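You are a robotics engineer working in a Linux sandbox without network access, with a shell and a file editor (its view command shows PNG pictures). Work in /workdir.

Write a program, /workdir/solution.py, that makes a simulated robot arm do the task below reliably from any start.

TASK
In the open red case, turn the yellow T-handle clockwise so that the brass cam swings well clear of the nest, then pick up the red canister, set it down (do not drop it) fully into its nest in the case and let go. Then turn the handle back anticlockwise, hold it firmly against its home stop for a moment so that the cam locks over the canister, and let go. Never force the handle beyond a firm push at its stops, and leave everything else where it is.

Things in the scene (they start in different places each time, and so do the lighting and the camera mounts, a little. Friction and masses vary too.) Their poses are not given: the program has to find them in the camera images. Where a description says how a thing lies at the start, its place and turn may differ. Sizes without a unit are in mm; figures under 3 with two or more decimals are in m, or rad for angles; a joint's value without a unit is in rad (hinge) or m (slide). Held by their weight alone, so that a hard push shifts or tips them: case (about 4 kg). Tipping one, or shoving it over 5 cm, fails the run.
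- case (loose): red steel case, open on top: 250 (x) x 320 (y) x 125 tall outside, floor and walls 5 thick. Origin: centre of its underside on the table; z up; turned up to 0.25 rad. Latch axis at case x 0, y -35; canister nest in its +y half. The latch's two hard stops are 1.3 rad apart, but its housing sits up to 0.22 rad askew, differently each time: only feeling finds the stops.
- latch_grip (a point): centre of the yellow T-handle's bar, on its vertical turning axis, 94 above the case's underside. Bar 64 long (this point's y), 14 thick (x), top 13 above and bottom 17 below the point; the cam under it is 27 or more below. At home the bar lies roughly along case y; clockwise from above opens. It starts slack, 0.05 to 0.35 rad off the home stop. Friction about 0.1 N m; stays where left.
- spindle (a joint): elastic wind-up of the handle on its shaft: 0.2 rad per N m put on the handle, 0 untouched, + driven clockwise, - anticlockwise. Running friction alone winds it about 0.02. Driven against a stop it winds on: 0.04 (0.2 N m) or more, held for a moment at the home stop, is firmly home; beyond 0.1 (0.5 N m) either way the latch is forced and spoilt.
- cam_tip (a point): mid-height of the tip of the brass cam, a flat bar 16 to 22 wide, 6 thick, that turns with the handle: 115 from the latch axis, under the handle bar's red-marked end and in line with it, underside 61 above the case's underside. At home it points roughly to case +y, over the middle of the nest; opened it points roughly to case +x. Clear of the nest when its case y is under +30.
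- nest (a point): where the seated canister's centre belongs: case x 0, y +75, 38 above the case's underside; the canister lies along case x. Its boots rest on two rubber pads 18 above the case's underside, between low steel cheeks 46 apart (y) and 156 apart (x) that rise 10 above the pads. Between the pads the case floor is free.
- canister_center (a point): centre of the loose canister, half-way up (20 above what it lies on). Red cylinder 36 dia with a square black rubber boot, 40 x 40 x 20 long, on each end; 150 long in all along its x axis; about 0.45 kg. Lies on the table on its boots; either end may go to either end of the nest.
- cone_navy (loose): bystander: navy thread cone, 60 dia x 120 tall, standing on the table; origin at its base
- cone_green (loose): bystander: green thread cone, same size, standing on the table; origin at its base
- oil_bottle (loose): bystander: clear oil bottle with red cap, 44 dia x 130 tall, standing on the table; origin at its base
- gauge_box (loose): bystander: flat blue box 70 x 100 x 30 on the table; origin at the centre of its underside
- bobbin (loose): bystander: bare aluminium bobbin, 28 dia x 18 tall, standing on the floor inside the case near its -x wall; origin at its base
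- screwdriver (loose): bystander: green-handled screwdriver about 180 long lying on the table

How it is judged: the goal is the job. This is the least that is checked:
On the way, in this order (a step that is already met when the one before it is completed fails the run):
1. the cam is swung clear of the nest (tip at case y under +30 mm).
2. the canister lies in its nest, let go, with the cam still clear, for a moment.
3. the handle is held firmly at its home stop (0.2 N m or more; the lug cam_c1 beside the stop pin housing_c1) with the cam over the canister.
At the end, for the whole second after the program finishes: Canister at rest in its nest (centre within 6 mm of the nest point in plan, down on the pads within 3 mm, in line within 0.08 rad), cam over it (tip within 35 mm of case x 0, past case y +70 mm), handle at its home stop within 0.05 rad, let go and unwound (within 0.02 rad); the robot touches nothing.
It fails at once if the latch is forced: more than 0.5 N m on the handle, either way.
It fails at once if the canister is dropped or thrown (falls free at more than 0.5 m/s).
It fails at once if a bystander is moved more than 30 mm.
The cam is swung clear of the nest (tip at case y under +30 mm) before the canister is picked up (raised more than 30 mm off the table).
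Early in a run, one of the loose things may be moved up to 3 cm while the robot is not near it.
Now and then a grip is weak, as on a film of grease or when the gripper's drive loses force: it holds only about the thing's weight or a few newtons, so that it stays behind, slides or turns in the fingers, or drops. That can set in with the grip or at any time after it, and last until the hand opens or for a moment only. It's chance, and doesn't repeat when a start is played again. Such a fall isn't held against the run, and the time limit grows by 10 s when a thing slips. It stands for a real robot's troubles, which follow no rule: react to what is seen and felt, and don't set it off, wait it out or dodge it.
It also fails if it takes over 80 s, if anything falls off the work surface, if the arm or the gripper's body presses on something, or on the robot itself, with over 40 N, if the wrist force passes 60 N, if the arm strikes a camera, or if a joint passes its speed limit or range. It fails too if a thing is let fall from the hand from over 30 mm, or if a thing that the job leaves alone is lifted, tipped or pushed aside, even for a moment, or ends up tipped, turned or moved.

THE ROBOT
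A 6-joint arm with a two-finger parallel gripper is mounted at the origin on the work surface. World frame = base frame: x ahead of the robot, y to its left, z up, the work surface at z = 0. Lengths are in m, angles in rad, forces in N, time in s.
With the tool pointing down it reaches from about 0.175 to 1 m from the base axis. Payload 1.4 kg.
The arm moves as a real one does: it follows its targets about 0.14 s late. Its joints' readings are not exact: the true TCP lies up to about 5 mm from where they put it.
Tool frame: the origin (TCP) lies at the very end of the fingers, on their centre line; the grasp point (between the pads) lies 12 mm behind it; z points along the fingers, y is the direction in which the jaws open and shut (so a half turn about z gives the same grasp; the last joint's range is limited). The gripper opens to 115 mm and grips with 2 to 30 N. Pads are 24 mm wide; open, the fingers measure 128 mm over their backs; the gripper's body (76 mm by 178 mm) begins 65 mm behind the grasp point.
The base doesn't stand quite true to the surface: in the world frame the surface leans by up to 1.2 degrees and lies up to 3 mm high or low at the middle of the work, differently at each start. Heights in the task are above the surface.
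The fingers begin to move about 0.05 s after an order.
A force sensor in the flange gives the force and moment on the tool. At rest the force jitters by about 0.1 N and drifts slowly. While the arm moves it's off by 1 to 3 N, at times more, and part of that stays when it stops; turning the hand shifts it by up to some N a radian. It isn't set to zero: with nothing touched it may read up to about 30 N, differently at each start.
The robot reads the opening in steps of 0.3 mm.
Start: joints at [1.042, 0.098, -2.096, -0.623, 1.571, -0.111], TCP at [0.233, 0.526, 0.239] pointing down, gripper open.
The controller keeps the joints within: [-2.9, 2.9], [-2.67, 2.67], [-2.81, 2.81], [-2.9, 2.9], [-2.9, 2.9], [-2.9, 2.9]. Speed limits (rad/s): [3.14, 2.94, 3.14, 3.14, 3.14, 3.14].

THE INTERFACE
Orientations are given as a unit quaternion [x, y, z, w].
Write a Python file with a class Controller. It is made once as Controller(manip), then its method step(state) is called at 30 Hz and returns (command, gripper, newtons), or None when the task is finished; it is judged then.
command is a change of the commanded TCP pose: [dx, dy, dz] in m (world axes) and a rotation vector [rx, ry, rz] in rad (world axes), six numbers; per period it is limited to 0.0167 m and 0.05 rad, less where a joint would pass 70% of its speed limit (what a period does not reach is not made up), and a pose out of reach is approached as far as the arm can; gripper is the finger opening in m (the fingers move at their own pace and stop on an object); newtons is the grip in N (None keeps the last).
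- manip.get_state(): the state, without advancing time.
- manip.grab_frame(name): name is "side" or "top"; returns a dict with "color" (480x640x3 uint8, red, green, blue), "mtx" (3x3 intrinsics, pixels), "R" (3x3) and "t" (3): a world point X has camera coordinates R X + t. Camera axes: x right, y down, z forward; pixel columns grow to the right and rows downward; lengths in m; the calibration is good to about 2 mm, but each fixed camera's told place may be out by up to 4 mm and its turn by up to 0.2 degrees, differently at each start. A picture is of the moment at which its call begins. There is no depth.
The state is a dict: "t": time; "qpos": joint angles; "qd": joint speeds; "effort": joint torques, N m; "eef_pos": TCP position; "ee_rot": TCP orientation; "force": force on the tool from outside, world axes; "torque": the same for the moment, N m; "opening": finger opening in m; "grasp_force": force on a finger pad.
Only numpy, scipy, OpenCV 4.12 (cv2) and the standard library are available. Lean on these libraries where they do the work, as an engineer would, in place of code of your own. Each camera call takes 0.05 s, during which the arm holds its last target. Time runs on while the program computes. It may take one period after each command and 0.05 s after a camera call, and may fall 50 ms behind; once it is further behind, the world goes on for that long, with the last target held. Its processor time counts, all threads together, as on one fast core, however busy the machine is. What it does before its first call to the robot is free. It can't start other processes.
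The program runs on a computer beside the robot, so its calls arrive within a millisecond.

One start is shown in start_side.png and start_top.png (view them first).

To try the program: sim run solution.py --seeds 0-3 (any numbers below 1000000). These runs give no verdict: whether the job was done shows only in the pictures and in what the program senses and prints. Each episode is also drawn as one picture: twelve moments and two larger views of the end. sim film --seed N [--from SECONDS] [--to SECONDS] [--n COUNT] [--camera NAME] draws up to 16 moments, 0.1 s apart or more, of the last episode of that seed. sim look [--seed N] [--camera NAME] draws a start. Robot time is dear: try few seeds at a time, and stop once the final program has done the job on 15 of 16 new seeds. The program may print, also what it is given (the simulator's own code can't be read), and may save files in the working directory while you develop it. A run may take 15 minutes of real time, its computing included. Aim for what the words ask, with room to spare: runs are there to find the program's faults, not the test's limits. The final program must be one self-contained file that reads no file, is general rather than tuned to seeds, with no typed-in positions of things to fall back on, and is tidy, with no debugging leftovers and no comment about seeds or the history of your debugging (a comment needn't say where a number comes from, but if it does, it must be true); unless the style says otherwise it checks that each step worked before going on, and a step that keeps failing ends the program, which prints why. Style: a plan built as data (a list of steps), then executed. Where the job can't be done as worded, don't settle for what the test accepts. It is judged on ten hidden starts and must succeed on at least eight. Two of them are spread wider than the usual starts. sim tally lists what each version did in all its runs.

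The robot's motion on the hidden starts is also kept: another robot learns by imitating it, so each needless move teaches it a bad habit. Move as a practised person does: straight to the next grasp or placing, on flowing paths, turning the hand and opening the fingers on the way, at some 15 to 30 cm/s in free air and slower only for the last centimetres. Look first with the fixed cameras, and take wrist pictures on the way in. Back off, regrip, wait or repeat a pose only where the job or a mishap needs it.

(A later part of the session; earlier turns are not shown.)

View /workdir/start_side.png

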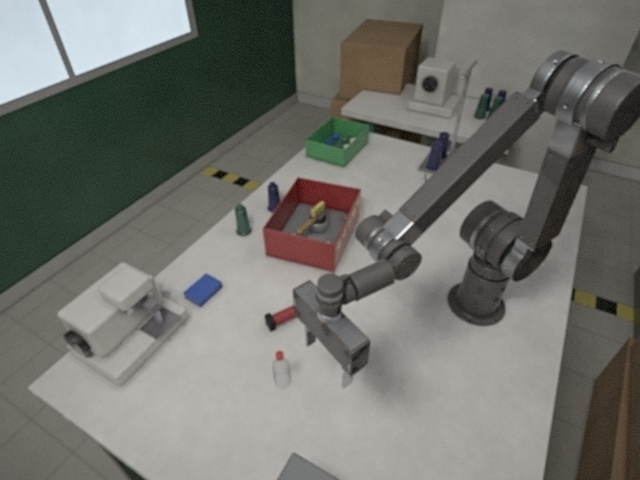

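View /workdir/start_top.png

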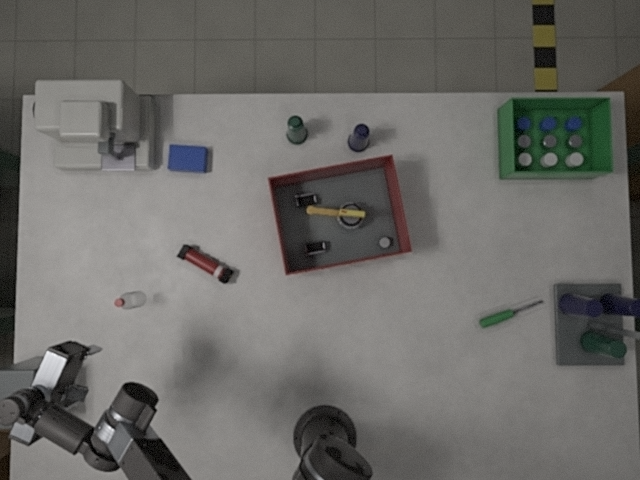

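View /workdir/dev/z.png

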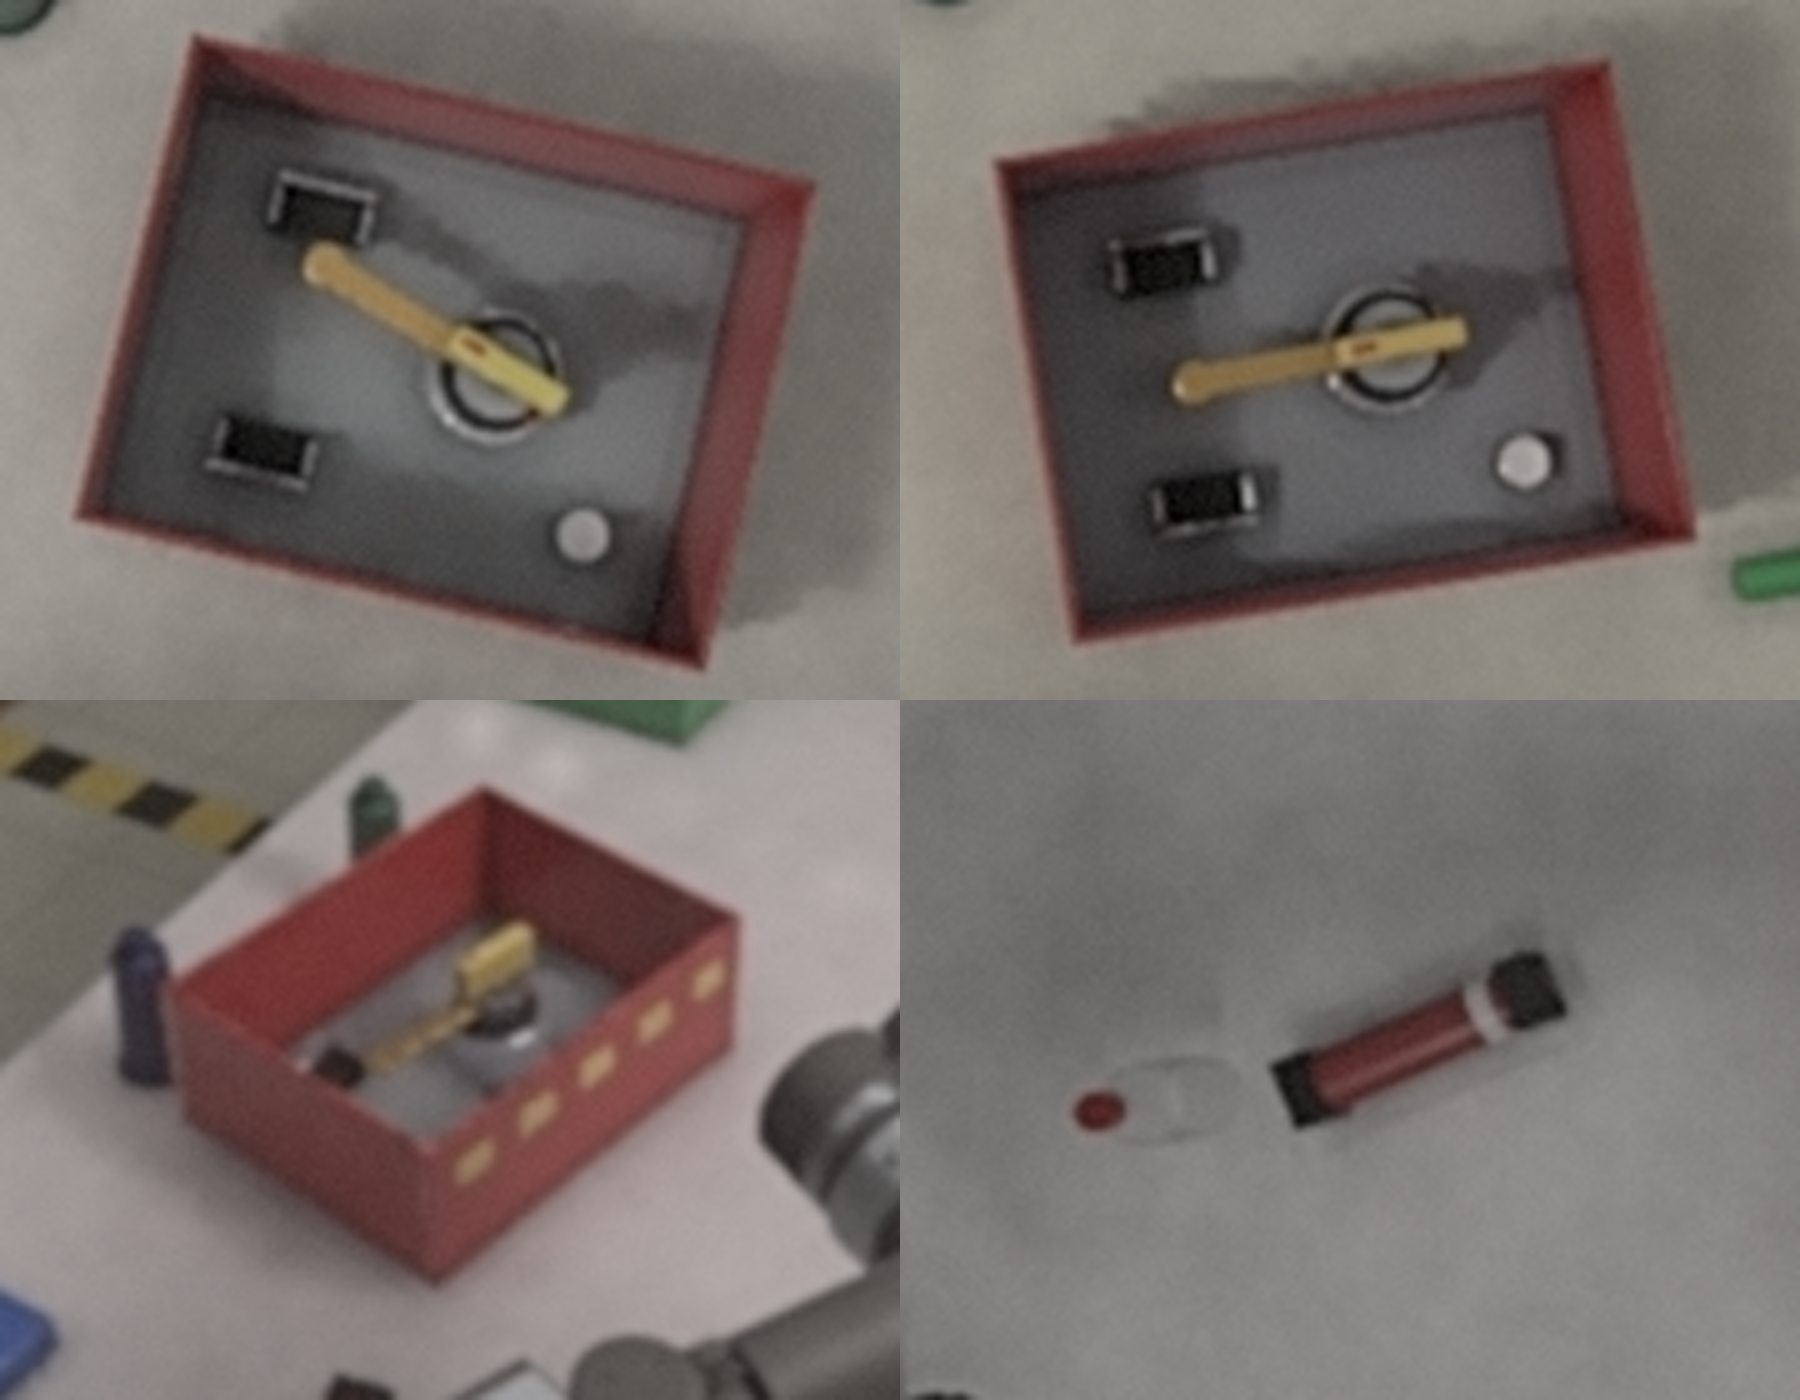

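```bash
cd /workdir; cat > dev/grip.py <<'E'
import numpy as np, pickle
from scipy.spatial.transform import Rotation as Rot
def down(psi): return Rot.from_euler('z',psi)*Rot.from_euler('x',np.pi)
class Controller:
    def __init__(s,m): s.m=m; s.g=s.run(); s.log=[]; s.fr=[]
    def step(s,st):
        s.st=st
        if not s.log: s.p=st['eef_pos'].copy(); s.R=Rot.from_quat(st['ee_rot'])
        s.log.append((st,s.p.copy(),s.R.as_quat()))
        r=next(s.g,None)
        if r is None: pickle.dump((s.log,s.fr),open('/workdir/data/grip.pkl','wb'))
        return r
    def go(s,p,R,T,op):
        p0,R0=s.p.copy(),s.R; rv=(R*R0.inv()).as_rotvec(); n=int(T*30)
        for i in range(1,n+16):
            u=min(i/n,1); u=u*u*(3-2*u)
            pn=p0+(p-p0)*u; Rn=Rot.from_rotvec(rv*u)*R0
            d=np.r_[pn-s.p,(Rn*s.R.inv()).as_rotvec()]; s.p,s.R=pn,Rn
            yield d,op,10
        s.fr.append((s.m.get_state(),[s.m.grab_frame('side') for _ in range(2)]))
    def run(s):
        P=np.array([.19,.60,.58]); az=np.arctan2(-.65,.38)+np.pi
        yield from s.go(P,down(az),2.5,.05)
        yield from s.go(P,down(az-1.57),2,.05)
        yield from s.go(P,Rot.from_rotvec(np.array([-np.sin(az),np.cos(az),0])*-.72)*down(az),2.5,.036)
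E
sim run dev/grip.py --seeds 0
cat > dev/v.py <<'E'
import pickle,cv2,numpy as np
from scipy.spatial.transform import Rotation as Rot
log,fr=pickle.load(open('data/grip.pkl','rb'))
o=[]
for st,f in fr:
    im=np.mean([x['color'] for x in f],0)[...,::-1].astype(np.uint8); f=f[0]
    R=Rot.from_quat(st['ee_rot'])
    def pr(X):
        c=(R.apply(X)+st['eef_pos'])@f['R'].T+f['t']; u=c@f['mtx'].T; return u[:,:2]/u[:,2:]
    im=cv2.resize(im,None,fx=3,fy=3,interpolation=cv2.INTER_CUBIC)
    B=pr([[.038,.089,-.077],[-.038,.089,-.077],[-.038,-.089,-.077],[.038,-.089,-.077]])*3+1
    cv2.polylines(im,[B.astype(np.int32)],True,(0,255,0),1)
    c=(pr([[0,0,0]])[0]*3+1).astype(int); cv2.circle(im,c,3,(0,0,255),-1)
    c=(pr([[0,0,-.08]])[0]*3+1).astype(int)
    im=cv2.copyMakeBorder(im,400,400,400,400,0); o.append(im[c[1]:c[1]+800,c[0]+50:c[0]+750])
cv2.imwrite('dev/z.png',np.hstack(o))
np.set_printoptions(precision=3,suppress=True,linewidth=200)
for st,p,q in log[::5]: print('%.2f'%st['t'],(st['eef_pos']-p)*1e3,(Rot.from_quat(st['ee_rot'])*Rot.from_quat(q).inv()).as_rotvec(),st['force'],st['torque'],st['effort'][5].round(3),round(st['opening'],4))
E
python3 dev/v.py
```

View /workdir/dev/z.png

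```text
seed 0: ran (10.1 s)
  peaks (forces smoothed over 0.04 s; joint_speed as a share of its limit): {'wrist_N': 0.32, 'joint_speed': 0.37}
seed 0 drawn, picture: /workdir/pics/film_13_0.png
1 run
0.00 [0. 0. 0.] [0. 0. 0.] [  3.411   6.346 -10.617] [ 0.151 -0.196 -0.068] 0.002 0.1153
0.17 [ 0.509 -1.006 -4.077] [-0.    0.   -0.01] [  3.383   6.46  -10.555] [ 0.146 -0.188 -0.068] -0.146 0.1028
0.33 [ 1.579 -2.315 -9.96 ] [-0.001  0.    -0.026] [  2.869   6.344 -11.319] [ 0.13  -0.195 -0.059] -0.141 0.0768
0.50 [  2.332  -2.699 -13.696] [ 0.001 -0.001 -0.04 ] [  3.095   6.239 -11.126] [ 0.15  -0.203 -0.069] -0.15 0.0529
0.67 [  2.772  -3.413 -17.406] [ 0.002 -0.001 -0.051] [  2.482   6.756 -11.085] [ 0.149 -0.182 -0.059] -0.147 0.0502
0.83 [  3.153  -4.095 -20.44 ] [ 0.002 -0.001 -0.06 ] [  1.42    6.076 -10.834] [ 0.17  -0.157 -0.06 ] -0.149 0.0499
1.00 [  3.459  -4.62  -22.551] [ 0.003 -0.001 -0.066] [  1.898   6.553 -11.872] [ 0.172 -0.156 -0.063] -0.15 0.0499
1.17 [  3.593  -4.935 -23.711] [ 0.003 -0.001 -0.07 ] [  1.564   6.404 -11.72 ] [ 0.182 -0.135 -0.061] -0.145 0.0499
1.33 [  3.617  -5.052 -23.994] [ 0.003 -0.001 -0.072] [ -0.048   6.457 -11.444] [ 0.187 -0.131 -0.065] -0.15 0.0499
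1.50 [  3.537  -4.994 -23.291] [ 0.004 -0.001 -0.07 ] [  0.499   7.066 -11.403] [ 0.209 -0.11  -0.068] -0.147 0.0499
1.67 [  3.16   -5.068 -20.447] [ 0.006 -0.002 -0.067] [  0.185   5.703 -11.036] [ 0.2   -0.078 -0.064] -0.147 0.0499
1.83 [  2.782  -4.663 -17.895] [ 0.006 -0.002 -0.06 ] [ -0.686   5.893 -11.248] [ 0.196 -0.077 -0.059] -0.144 0.0499
2.00 [  2.359  -3.987 -14.611] [ 0.006 -0.002 -0.051] [ -1.058   5.33  -11.032] [ 0.188 -0.055 -0.05 ] -0.135 0.0499
2.17 [  1.809  -3.098 -10.293] [ 0.006 -0.002 -0.04 ] [ -1.565   5.357 -11.327] [ 0.191 -0.051 -0.056] -0.125 0.0499
2.33 [ 1.155 -1.932 -5.141] [ 0.006 -0.002 -0.026] [ -1.13    5.818 -11.108] [ 0.193 -0.045 -0.056] -0.128 0.0499
2.50 [ 0.609 -0.235 -0.741] [ 0.004 -0.    -0.009] [ -1.658   4.806 -11.207] [ 0.189 -0.06  -0.048] -0.129 0.0499
2.67 [0.384 0.511 0.539] [ 0.002  0.001 -0.001] [ -1.417   4.912 -11.2  ] [ 0.195 -0.057 -0.058] -0.125 0.0499
2.83 [0.334 0.403 0.392] [ 0.001  0.001 -0.   ] [ -1.34    4.814 -11.147] [ 0.187 -0.049 -0.056] -0.125 0.0499
3.00 [0.343 0.452 0.675] [ 0.001  0.001 -0.   ] [ -1.367   4.516 -11.227] [ 0.182 -0.041 -0.062] -0.127 0.0499
3.27 [0.415 0.619 0.745] [0.002 0.001 0.025] [ -1.158   4.986 -10.89 ] [ 0.182 -0.05  -0.054] 0.16 0.0499
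3.43 [0.433 0.629 0.736] [0.002 0.001 0.064] [ -1.602   5.071 -11.022] [ 0.191 -0.043 -0.045] 0.176 0.0499
3.60 [0.319 0.663 0.747] [0.002 0.001 0.097] [ -1.336   5.363 -11.744] [ 0.185 -0.069 -0.059] 0.177 0.0499
3.77 [0.273 0.681 0.734] [0.002 0.001 0.123] [ -0.178   5.435 -10.809] [ 0.19  -0.095 -0.057] 0.182 0.0499
3.93 [0.223 0.701 0.752] [0.002 0.001 0.14 ] [  0.004   6.553 -11.69 ] [ 0.204 -0.114 -0.071] 0.179 0.0499
4.10 [0.218 0.684 0.747] [0.001 0.    0.148] [  1.757   5.912 -11.059] [ 0.181 -0.148 -0.066] 0.182 0.0499
4.27 [0.22  0.678 0.762] [0.001 0.    0.148] [  2.894   6.002 -10.993] [ 0.166 -0.187 -0.063] 0.177 0.0499
4.43 [0.21  0.681 0.743] [ 0.001 -0.     0.14 ] [  3.554   6.576 -10.961] [ 0.145 -0.223 -0.072] 0.176 0.0499
4.60 [0.207 0.67  0.753] [ 0.001 -0.001  0.124] [  5.025   6.236 -11.018] [ 0.114 -0.213 -0.08 ] 0.154 0.0499
4.77 [0.21  0.658 0.744] [ 0.001 -0.001  0.099] [  4.982   4.869 -11.084] [ 0.089 -0.24  -0.072] 0.151 0.0499
4.93 [0.207 0.65  0.732] [ 0.001 -0.001  0.066] [  6.338   5.698 -11.064] [ 0.071 -0.25  -0.07 ] 0.131 0.0499
5.10 [0.199 0.671 0.75 ] [ 0.001 -0.001  0.025] [  5.948   4.778 -11.284] [ 0.057 -0.239 -0.062] 0.118 0.0499
5.27 [0.276 0.643 0.857] [ 0.001 -0.001  0.003] [  6.466   4.332 -10.74 ] [ 0.053 -0.237 -0.075] 0.117 0.0499
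5.43 [0.309 0.641 0.868] [ 0.001 -0.002  0.   ] [  6.326   4.798 -11.095] [ 0.043 -0.248 -0.071] 0.121 0.0499
5.60 [0.322 0.621 0.873] [ 0.001 -0.002  0.   ] [  6.158   4.303 -11.089] [ 0.05  -0.247 -0.08 ] 0.121 0.0499
5.87 [0.466 0.934 0.851] [-0.008  0.    -0.016] [  6.537   4.504 -10.581] [ 0.043 -0.245 -0.08 ] -0.144 0.0391
6.03 [0.219 1.796 0.044] [-0.021  0.004 -0.039] [  6.403   5.163 -10.747] [ 0.07  -0.23  -0.073] -0.154 0.0361
6.20 [-0.277  1.351  0.258] [-0.032  0.007 -0.061] [  6.259   5.171 -10.269] [ 0.016 -0.242 -0.085] -0.159 0.0361
6.37 [-0.386  1.281  0.507] [-0.041  0.01  -0.08 ] [  5.582   5.451 -10.312] [ 0.007 -0.228 -0.086] -0.162 0.0361
6.53 [-0.499  1.179  0.48 ] [-0.048  0.012 -0.094] [ 4.653  5.561 -9.84 ] [-0.029 -0.201 -0.097] -0.161 0.0361
6.70 [-0.596  1.051  0.522] [-0.054  0.014 -0.104] [ 5.281  6.535 -9.249] [-0.058 -0.194 -0.102] -0.172 0.0361
6.87 [-0.684  0.932  0.521] [-0.057  0.015 -0.11 ] [ 3.481  7.02  -8.525] [-0.095 -0.18  -0.111] -0.167 0.0361
7.03 [-0.731  0.821  0.51 ] [-0.058  0.016 -0.112] [ 3.214  5.971 -8.597] [-0.153 -0.188 -0.119] -0.177 0.0361
7.20 [-0.716  0.728  0.427] [-0.057  0.016 -0.11 ] [ 1.792  7.011 -8.219] [-0.183 -0.185 -0.13 ] -0.165 0.0361
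7.37 [-0.67   0.679  0.32 ] [-0.054  0.015 -0.104] [ 1.191  6.624 -7.642] [-0.225 -0.196 -0.098] -0.164 0.0361
7.53 [-0.559  0.645  0.259] [-0.049  0.014 -0.095] [ 0.529  6.345 -7.486] [-0.264 -0.22  -0.107] -0.156 0.0361
7.70 [-0.449  0.625  0.215] [-0.042  0.012 -0.081] [-0.367  5.73  -7.565] [-0.299 -0.253 -0.092] -0.154 0.0361
7.87 [-0.505  0.421  1.5  ] [-0.03   0.008 -0.063] [-0.548  5.072 -6.712] [-0.307 -0.262 -0.087] -0.14 0.0361
8.03 [-0.547  0.274  2.018] [-0.017  0.004 -0.04 ] [-1.104  4.446 -7.198] [-0.325 -0.288 -0.078] -0.121 0.0361
8.20 [-0.46   0.323  1.695] [-0.004  0.001 -0.014] [-1.369  4.362 -6.806] [-0.328 -0.279 -0.069] -0.111 0.0361
8.37 [-0.179  0.45   0.822] [ 0.001  0.001 -0.001] [-1.448  3.874 -6.77 ] [-0.334 -0.276 -0.058] -0.123 0.0361
8.53 [0.038 0.584 0.587] [0.002 0.001 0.   ] [-1.412  4.384 -6.596] [-0.324 -0.269 -0.061] -0.129 0.0361
8.70 [0.226 0.647 0.81 ] [0.002 0.001 0.   ] [-1.333  4.194 -6.744] [-0.325 -0.28  -0.067] -0.126 0.0361
```

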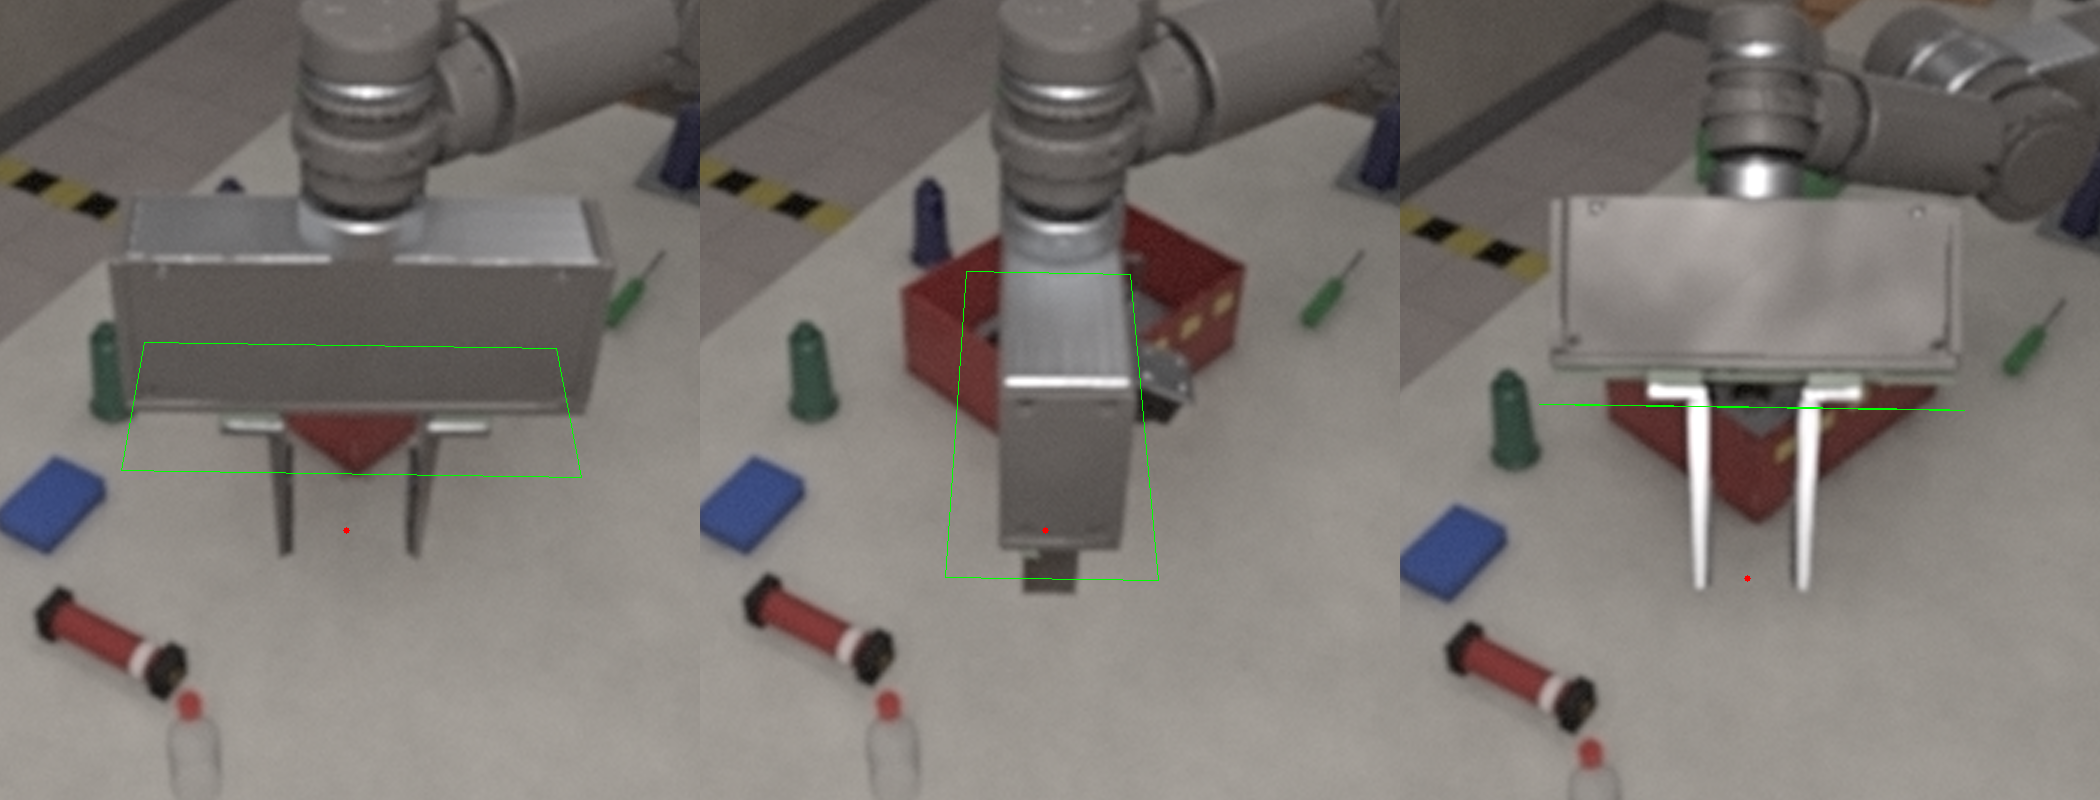

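```bash
cd /workdir; cat > dev/head.py <<'E'
"""Open the latch in the red case, seat the canister in its nest and lock the latch again.

The job is the list PLAN at the end of the file.  The fixed cameras place things to a few
millimetres; touch does the rest: the handle gives the latch axis and its stops, the table
gives the height.  Lengths are in m, angles in rad.  A pose is (x, y, z, yaw).
"""
import itertools
from collections import Counter, namedtuple

import cv2
import numpy as np
from scipy.optimize import least_squares
from scipy.spatial.transform import Rotation

DT = 1 / 30
UP = np.array([0.0, 0.0, 1.0])

# The things, in their own frames.
CASE_HALF = np.array([0.125, 0.160])
CASE_HEIGHT = 0.125
CASE_WALL = 0.005
LATCH = np.array([0.0, -0.035, 0.094])
NEST = np.array([0.0, 0.075, 0.038])
LATCH_TRAVEL = 1.3
LATCH_SKEW = 0.22
LATCH_SLACK = 0.35
BAR_THICKNESS = 0.014
CAM_LENGTH = 0.115
CAM_TOP = 0.067
CAN_RADIUS = 0.018
CAN_HALF = 0.075
BOOT = 0.020                    # a boot's length, and half its width
BOTTLE_RADIUS = 0.022
BOTTLE_HEIGHT = 0.130


class StepFailed(Exception):
    """A step's check was not met; the message says why."""


def about_z(angle):
    return Rotation.from_rotvec(angle * UP)


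def wrap(angle, period=2 * np.pi):
    return (angle + period / 2) % period - period / 2


def place(pose, points):
    """World coordinates of points given in the frame of a pose."""
    c, s = np.cos(pose[3]), np.sin(pose[3])
    return np.asarray(points) @ np.array([[c, s, 0], [-s, c, 0], [0, 0, 1]]) + pose[:3]


def local(pose, points):
    """Coordinates of world points in the frame of a pose."""
    return place(np.r_[0, 0, 0, -pose[3]], np.asarray(points) - pose[:3])


# ---------------------------------------------------------------- seeing

def box(xs, ys, zs):
    return np.array(list(itertools.product(xs, ys, zs)))


# A model is a list of convex parts: (vertices, the picture channel in which the part stands out).
CASE_SHELL = box(CASE_HALF[0] * np.array([-1, 1]), CASE_HALF[1] * np.array([-1, 1]), (0, CASE_HEIGHT))
CASE_MODEL = [(CASE_SHELL, "red")]
CAN_MODEL = [(box((end * CAN_HALF, end * (CAN_HALF - BOOT)), (-BOOT, BOOT), (-BOOT, BOOT)), "dark")
             for end in (-1, 1)]
CAN_MODEL.append((np.array([(end * (CAN_HALF - BOOT), CAN_RADIUS * np.cos(a), CAN_RADIUS * np.sin(a))
                            for end in (-1, 1) for a in np.arange(24) * np.pi / 12]), "red"))


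class View:
    """One camera picture, with its geometry and colour channels."""

    def __init__(self, frame):
        self.K, self.R, self.t = (np.asarray(frame[key], float) for key in ("mtx", "R", "t"))
        r, g, b = cv2.split(cv2.GaussianBlur(frame["color"].astype(np.float32), (3, 3), 0.7))
        self.channels = {"red": r - g, "dark": -0.5 * g}
        self.red = (r - g - np.maximum(g - b, 0) > 0.2 * r + 5).astype(np.uint8)
        self.yellow = (g - b > 0.22 * g + 6) & (r > 0.92 * g)

    def project(self, points):
        uvw = (points @ self.R.T + self.t) @ self.K.T
        return uvw[..., :2] / uvw[..., 2:]

    def on_plane(self, mask, z):
        """World points at height z that are seen in the mask's pixels."""
        v, u = np.nonzero(mask)
        rays = np.c_[u, v, np.ones(len(u))] @ np.linalg.inv(self.K).T @ self.R
        eye = -self.R.T @ self.t
        return eye + rays * ((z - eye[2]) / rays[:, 2:])

    def silhouette(self, points):
        hull = cv2.convexHull(self.project(points).round().astype(np.int32))
        return cv2.fillConvexPoly(np.zeros_like(self.red), hull, 1)

    def edges(self, model, pose, reach):
        """Search `reach` pixels either side of the model's outline for the real one.

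        Returns the model points, outward normals and pixels of the edges found, and the
        share of the outline that they make up.
        """
        pixels = [self.project(place(pose, part)).astype(np.float32) for part, _ in model]
        hulls = [cv2.convexHull(uv, returnPoints=False).ravel() for uv in pixels]
        steps = np.arange(-reach - 1, reach + 1.25, 0.5)
        found, tried = [], 0
        for i, (part, channel) in enumerate(model):
            points, normals = [], []
            for a, b in zip(hulls[i], np.roll(hulls[i], -1)):
                side = pixels[i][b] - pixels[i][a]
                length = np.hypot(*side)
                if length > 5:
                    share = np.linspace(2 / length, 1 - 2 / length, int(np.clip(length / 2, 2, 24)))
                    points += list(part[a] + np.outer(share, part[b] - part[a]))
                    normals += [(side[1] / length, -side[0] / length)] * len(share)
            points, normals = np.array(points), np.array(normals)
            uv = self.project(place(pose, points))
            for j in set(range(len(model))) - {i}:
                free = [cv2.pointPolygonTest(pixels[j][hulls[j]], tuple(q), True) < -1 for q in uv + normals]
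                points, normals, uv = points[free], normals[free], uv[free]
            if not len(uv):
                continue
            grid = (uv[:, None] + steps[:, None] * normals[:, None]).astype(np.float32)
            profile = cv2.remap(self.channels[channel], grid, None, cv2.INTER_LINEAR)
            fall = profile[:, :-4] - profile[:, 4:]
            peak = np.clip(fall.argmax(1), 1, fall.shape[1] - 2)
            before, at, after = (fall[np.arange(len(uv)), peak + k] for k in (-1, 0, 1))
            shift = steps[peak + 2] + 0.25 * (before - after) / np.minimum(before - 2 * at + after, -1e-3)
            sharp = (at > 10) & (at >= before) & (at >= after)
            found.append(np.c_[points, normals, uv + shift[:, None] * normals][sharp])
            tried += len(uv)
        found = np.vstack(found)
        return found[:, :3], found[:, 3:5], found[:, 5:], len(found) / tried


def fit_outline(model, pose, views, reaches):
    """Fit a pose to a model's outline.  One view leaves the height as given; two find it.

    Returns the pose and, for each view, the share of the outline that agrees with it.
    """
    free = np.eye(4) if len(views) > 1 else np.eye(4)[[0, 1, 3]]
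    for reach in reaches:
        edges = [view.edges(model, pose, reach) for view in views]

        def misses(trial):
            return [np.sum((view.project(place(trial, points)) - uv) * normals, axis=1)
                    for view, (points, normals, uv, _) in zip(views, edges)]

        def residuals(change):
            return np.concatenate(misses(pose + change @ free) + [10 * change])

        fit = least_squares(residuals, np.zeros(len(free)), x_scale="jac", max_nfev=12, ftol=1e-3,
                            loss="soft_l1" if reach > 3 else "cauchy", f_scale=0.6)
        pose = pose + fit.x @ free
    return pose, [np.sum(np.abs(miss) < 1) / max(len(miss), 1) * edge[3]
                  for miss, edge in zip(misses(pose), edges)]


def blobs(mask, least_area):
    """The connected parts of a mask, largest first."""
    _, labels, stats, _ = cv2.connectedComponentsWithStats(mask)
    areas = stats[1:, cv2.CC_STAT_AREA]
    return [labels == i + 1 for i in np.argsort(-areas) if areas[i] >= least_area]


def long_axis(points):
    """Centre, direction and length of an oblong patch of world points."""
    variances, axes = np.linalg.eigh(np.cov(points[:, :2].T))
    return points.mean(0), np.arctan2(axes[1, 1], axes[0, 1]), np.sqrt(12 * variances[1])


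def find_case(top):
    """The case's pose, from the red frame of the right size in the top view."""
    for blob in blobs(cv2.dilate(top.red, np.ones((3, 3), np.uint8)), 500):
        rim = top.on_plane(blob, CASE_HEIGHT)[:, :2].astype(np.float32)
        centre, size, degrees = cv2.minAreaRect(rim)
        if np.abs(np.sort(size) - 2 * CASE_HALF).max() < 0.05:
            return track_case(top, np.r_[centre, 0, wrap(np.radians(degrees), np.pi / 2)])
    raise StepFailed("the case is not to be seen")


def track_case(top, pose):
    """The case's pose near a known one; the arm may hide part of it."""
    pose, (agreed,) = fit_outline(CASE_MODEL, pose, [top], (18, 6, 3))
    if agreed < 0.35:
        raise StepFailed("too little of the case's rim is to be seen")
    return pose


def red_things(top, case):
    """Red patches in the top view other than the case's walls, largest first."""
    inner = CASE_HALF - CASE_WALL
    floor, mouth = (top.silhouette(place(case, box((-inner[0], inner[0]), (-inner[1], inner[1]), (z,))))
                    for z in (CASE_WALL, CASE_HEIGHT))
    walls = top.silhouette(place(case, CASE_SHELL)) - (floor & mouth)
    red = top.red & ~cv2.dilate(walls, np.ones((7, 7), np.uint8))
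    return blobs(red, 25)


def find_canister(top, case):
    """The canister's pose (of its centre), lying on the table or inside the case."""
    for blob in red_things(top, case):
        centre, yaw, length = long_axis(top.on_plane(blob, case[2] + BOOT))
        if 0.06 < length < 0.14:
            pose, (agreed,) = fit_outline(CAN_MODEL, np.r_[centre, yaw], [top], (7, 4, 2))
            if agreed > 0.4:
                return pose
    raise StepFailed("the canister is not to be seen")


def find_bottle(top, case):
    """Where the oil bottle stands, by its red cap; None if it is hidden."""
    for blob in red_things(top, case):
        centre, _, length = long_axis(top.on_plane(blob, case[2] + BOTTLE_HEIGHT - 0.008))
        if 0.014 < length < 0.04 and np.any(np.abs(local(case, centre)[:2]) > CASE_HALF):
            return centre
    return None


def find_cam(top, case):
    """The cam's angle, clockwise from the case's +y."""
    x, y, _ = (local(case, top.on_plane(top.yellow, case[2] + CAM_TOP)) - LATCH).T
    radius, angle = np.hypot(x, y), np.arctan2(x, y)
    on_cam = (radius > 0.055) & (radius < CAM_LENGTH) & (angle > -0.6) & (angle < 1.9)
    if on_cam.sum() < 40:
        raise StepFailed("the cam is not to be seen")
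    return np.mean(angle[on_cam & (np.abs(angle - np.median(angle[on_cam])) < 0.25)])


def with_height(model, pose, top, side):
    """The pose with its height found from both cameras, if the side view shows enough."""
    both, agreed = fit_outline(model, pose, [top, side], (6, 3, 2))
    return both if min(agreed) > 0.35 else pose

E
cat > dev/tp.py <<'E'
import pickle,glob,time,sys
sys.path.insert(0,'dev')
from head import *
np.set_printoptions(precision=4,suppress=True,linewidth=200)
fs=sorted(glob.glob('data/cap*'),key=lambda f:int(f.split('_')[1]))
out=[]
for f in fs:
    fr=pickle.load(open(f,'rb'))[0]
    for k in range(2):
        t=time.process_time()
        top,side=View(fr['top'][k]),View(fr['side'][k]); t1=time.process_time()
        c=find_case(top); t2=time.process_time()
        c2,a=fit_outline(CASE_MODEL,c,[top,side],(6,3,2)); n=find_canister(top,c); t3=time.process_time()
        n2,b=fit_outline(CAN_MODEL,n,[top,side],(6,3,2))
        cam=find_cam(top,c2);bo=find_bottle(top,c)
        print(c2,np.round(a,2),n2,np.round(b,2),round(cam,3),bo,np.round([t1-t,t2-t1,t3-t2,time.process_time()-t3],3))
    im=fr['top'][1]['color'][...,::-1].copy(); im=cv2.resize(im,None,fx=2,fy=2,interpolation=cv2.INTER_CUBIC)
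    for M,p in((CASE_MODEL,c2),(CAN_MODEL,n2)):
        for part,_ in M: cv2.polylines(im,[cv2.convexHull(((top.project(place(p,part))*2+.5)*16).astype(np.int32))],True,(0,255,0),1,cv2.LINE_AA,4)
    L=np.array([[0,-.035,.107],[.115*np.sin(cam),-.035+.115*np.cos(cam),.067],[.065,.075,.018],[-.065,.075,.018]])
    for q in top.project(place(c2,L))*2+.5: cv2.circle(im,(q*16).astype(int),24,(255,0,0),-1,cv2.LINE_AA,4)
    out.append(im[260:680,240:900])
cv2.imwrite('dev/z.png',np.vstack([np.hstack(out[i:i+3]) for i in range(0,12,3)]))
E
OMP_NUM_THREADS=1 OPENBLAS_NUM_THREADS=1 python3 dev/tp.py
```

View /workdir/dev/z.png

```text
[ 0.5449 -0.0974 -0.0081 -0.2441] [0.47 0.43] [ 0.5481  0.4151  0.023  -3.1168] [0.82 0.3 ] 0.345 [0.3997 0.4877 0.122 ] [0.011 0.012 0.021 0.02 ]
[ 0.5448 -0.0975 -0.0082 -0.2438] [0.49 0.43] [ 0.5481  0.4151  0.0229 -3.1218] [0.72 0.33] 0.346 [0.3997 0.4877 0.122 ] [0.015 0.008 0.019 0.019]
[ 0.6353  0.0323 -0.0008  0.2246] [0.79 0.29] [ 0.4609  0.3425  0.0241 -2.9977] [0.58 0.35] 0.402 [0.3552 0.4703 0.122 ] [0.012 0.01  0.022 0.021]
[ 0.6354  0.0322 -0.0009  0.2252] [0.79 0.31] [ 0.4608  0.3425  0.0238 -2.995 ] [0.55 0.36] 0.402 [0.3554 0.4702 0.122 ] [0.01  0.012 0.02  0.017]
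[ 0.5469 -0.0155  0.001  -0.2074] [0.77 0.52] [0.4769 0.3192 0.0163 2.372 ] [0.86 0.46] -0.076 [0.3655 0.5327 0.122 ] [0.016 0.01  0.02  0.017]
[ 0.5468 -0.0156  0.0013 -0.2078] [0.77 0.53] [0.4768 0.3193 0.0166 2.3722] [0.91 0.46] -0.075 [0.3655 0.5327 0.122 ] [0.005 0.008 0.021 0.017]
[ 0.4754 -0.0392  0.001   0.0407] [0.9  0.39] [0.4311 0.391  0.0153 1.4195] [0.92 0.42] 0.275 [0.3688 0.5142 0.122 ] [0.011 0.008 0.017 0.018]
[ 0.4754 -0.0392  0.0009  0.04  ] [0.92 0.41] [0.4311 0.3911 0.0152 1.4192] [0.94 0.42] 0.274 [0.3689 0.514  0.122 ] [0.009 0.01  0.019 0.02 ]
[ 0.6366 -0.0734 -0.0049 -0.1099] [0.59 0.39] [0.5386 0.2305 0.0203 0.9515] [0.79 0.52] 0.037 None [0.011 0.01  0.02  0.017]
[ 0.6367 -0.0733 -0.0056 -0.1108] [0.57 0.41] [0.5386 0.2306 0.0201 0.9509] [0.79 0.53] 0.034 None [0.009 0.009 0.02  0.017]
[ 0.6432 -0.0228 -0.003  -0.2116] [0.61 0.47] [0.5228 0.3433 0.0154 1.7188] [0.83 0.8 ] 0.06 [0.3462 0.5489 0.122 ] [0.012 0.01  0.02  0.017]
[ 0.6433 -0.0226 -0.0029 -0.2123] [0.6  0.45] [0.5227 0.3432 0.0155 1.7166] [0.85 0.77] 0.061 [0.3464 0.5489 0.122 ] [0.006 0.009 0.019 0.016]
Traceback (most recent call last):
  File "/workdir/dev/tp.py", line 12, in <module>
    c=find_case(top); t2=time.process_time()
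  File "/workdir/dev/head.py", line 182, in find_case
    raise StepFailed("the case is not to be seen")
head.StepFailed: the case is not to be seen
```

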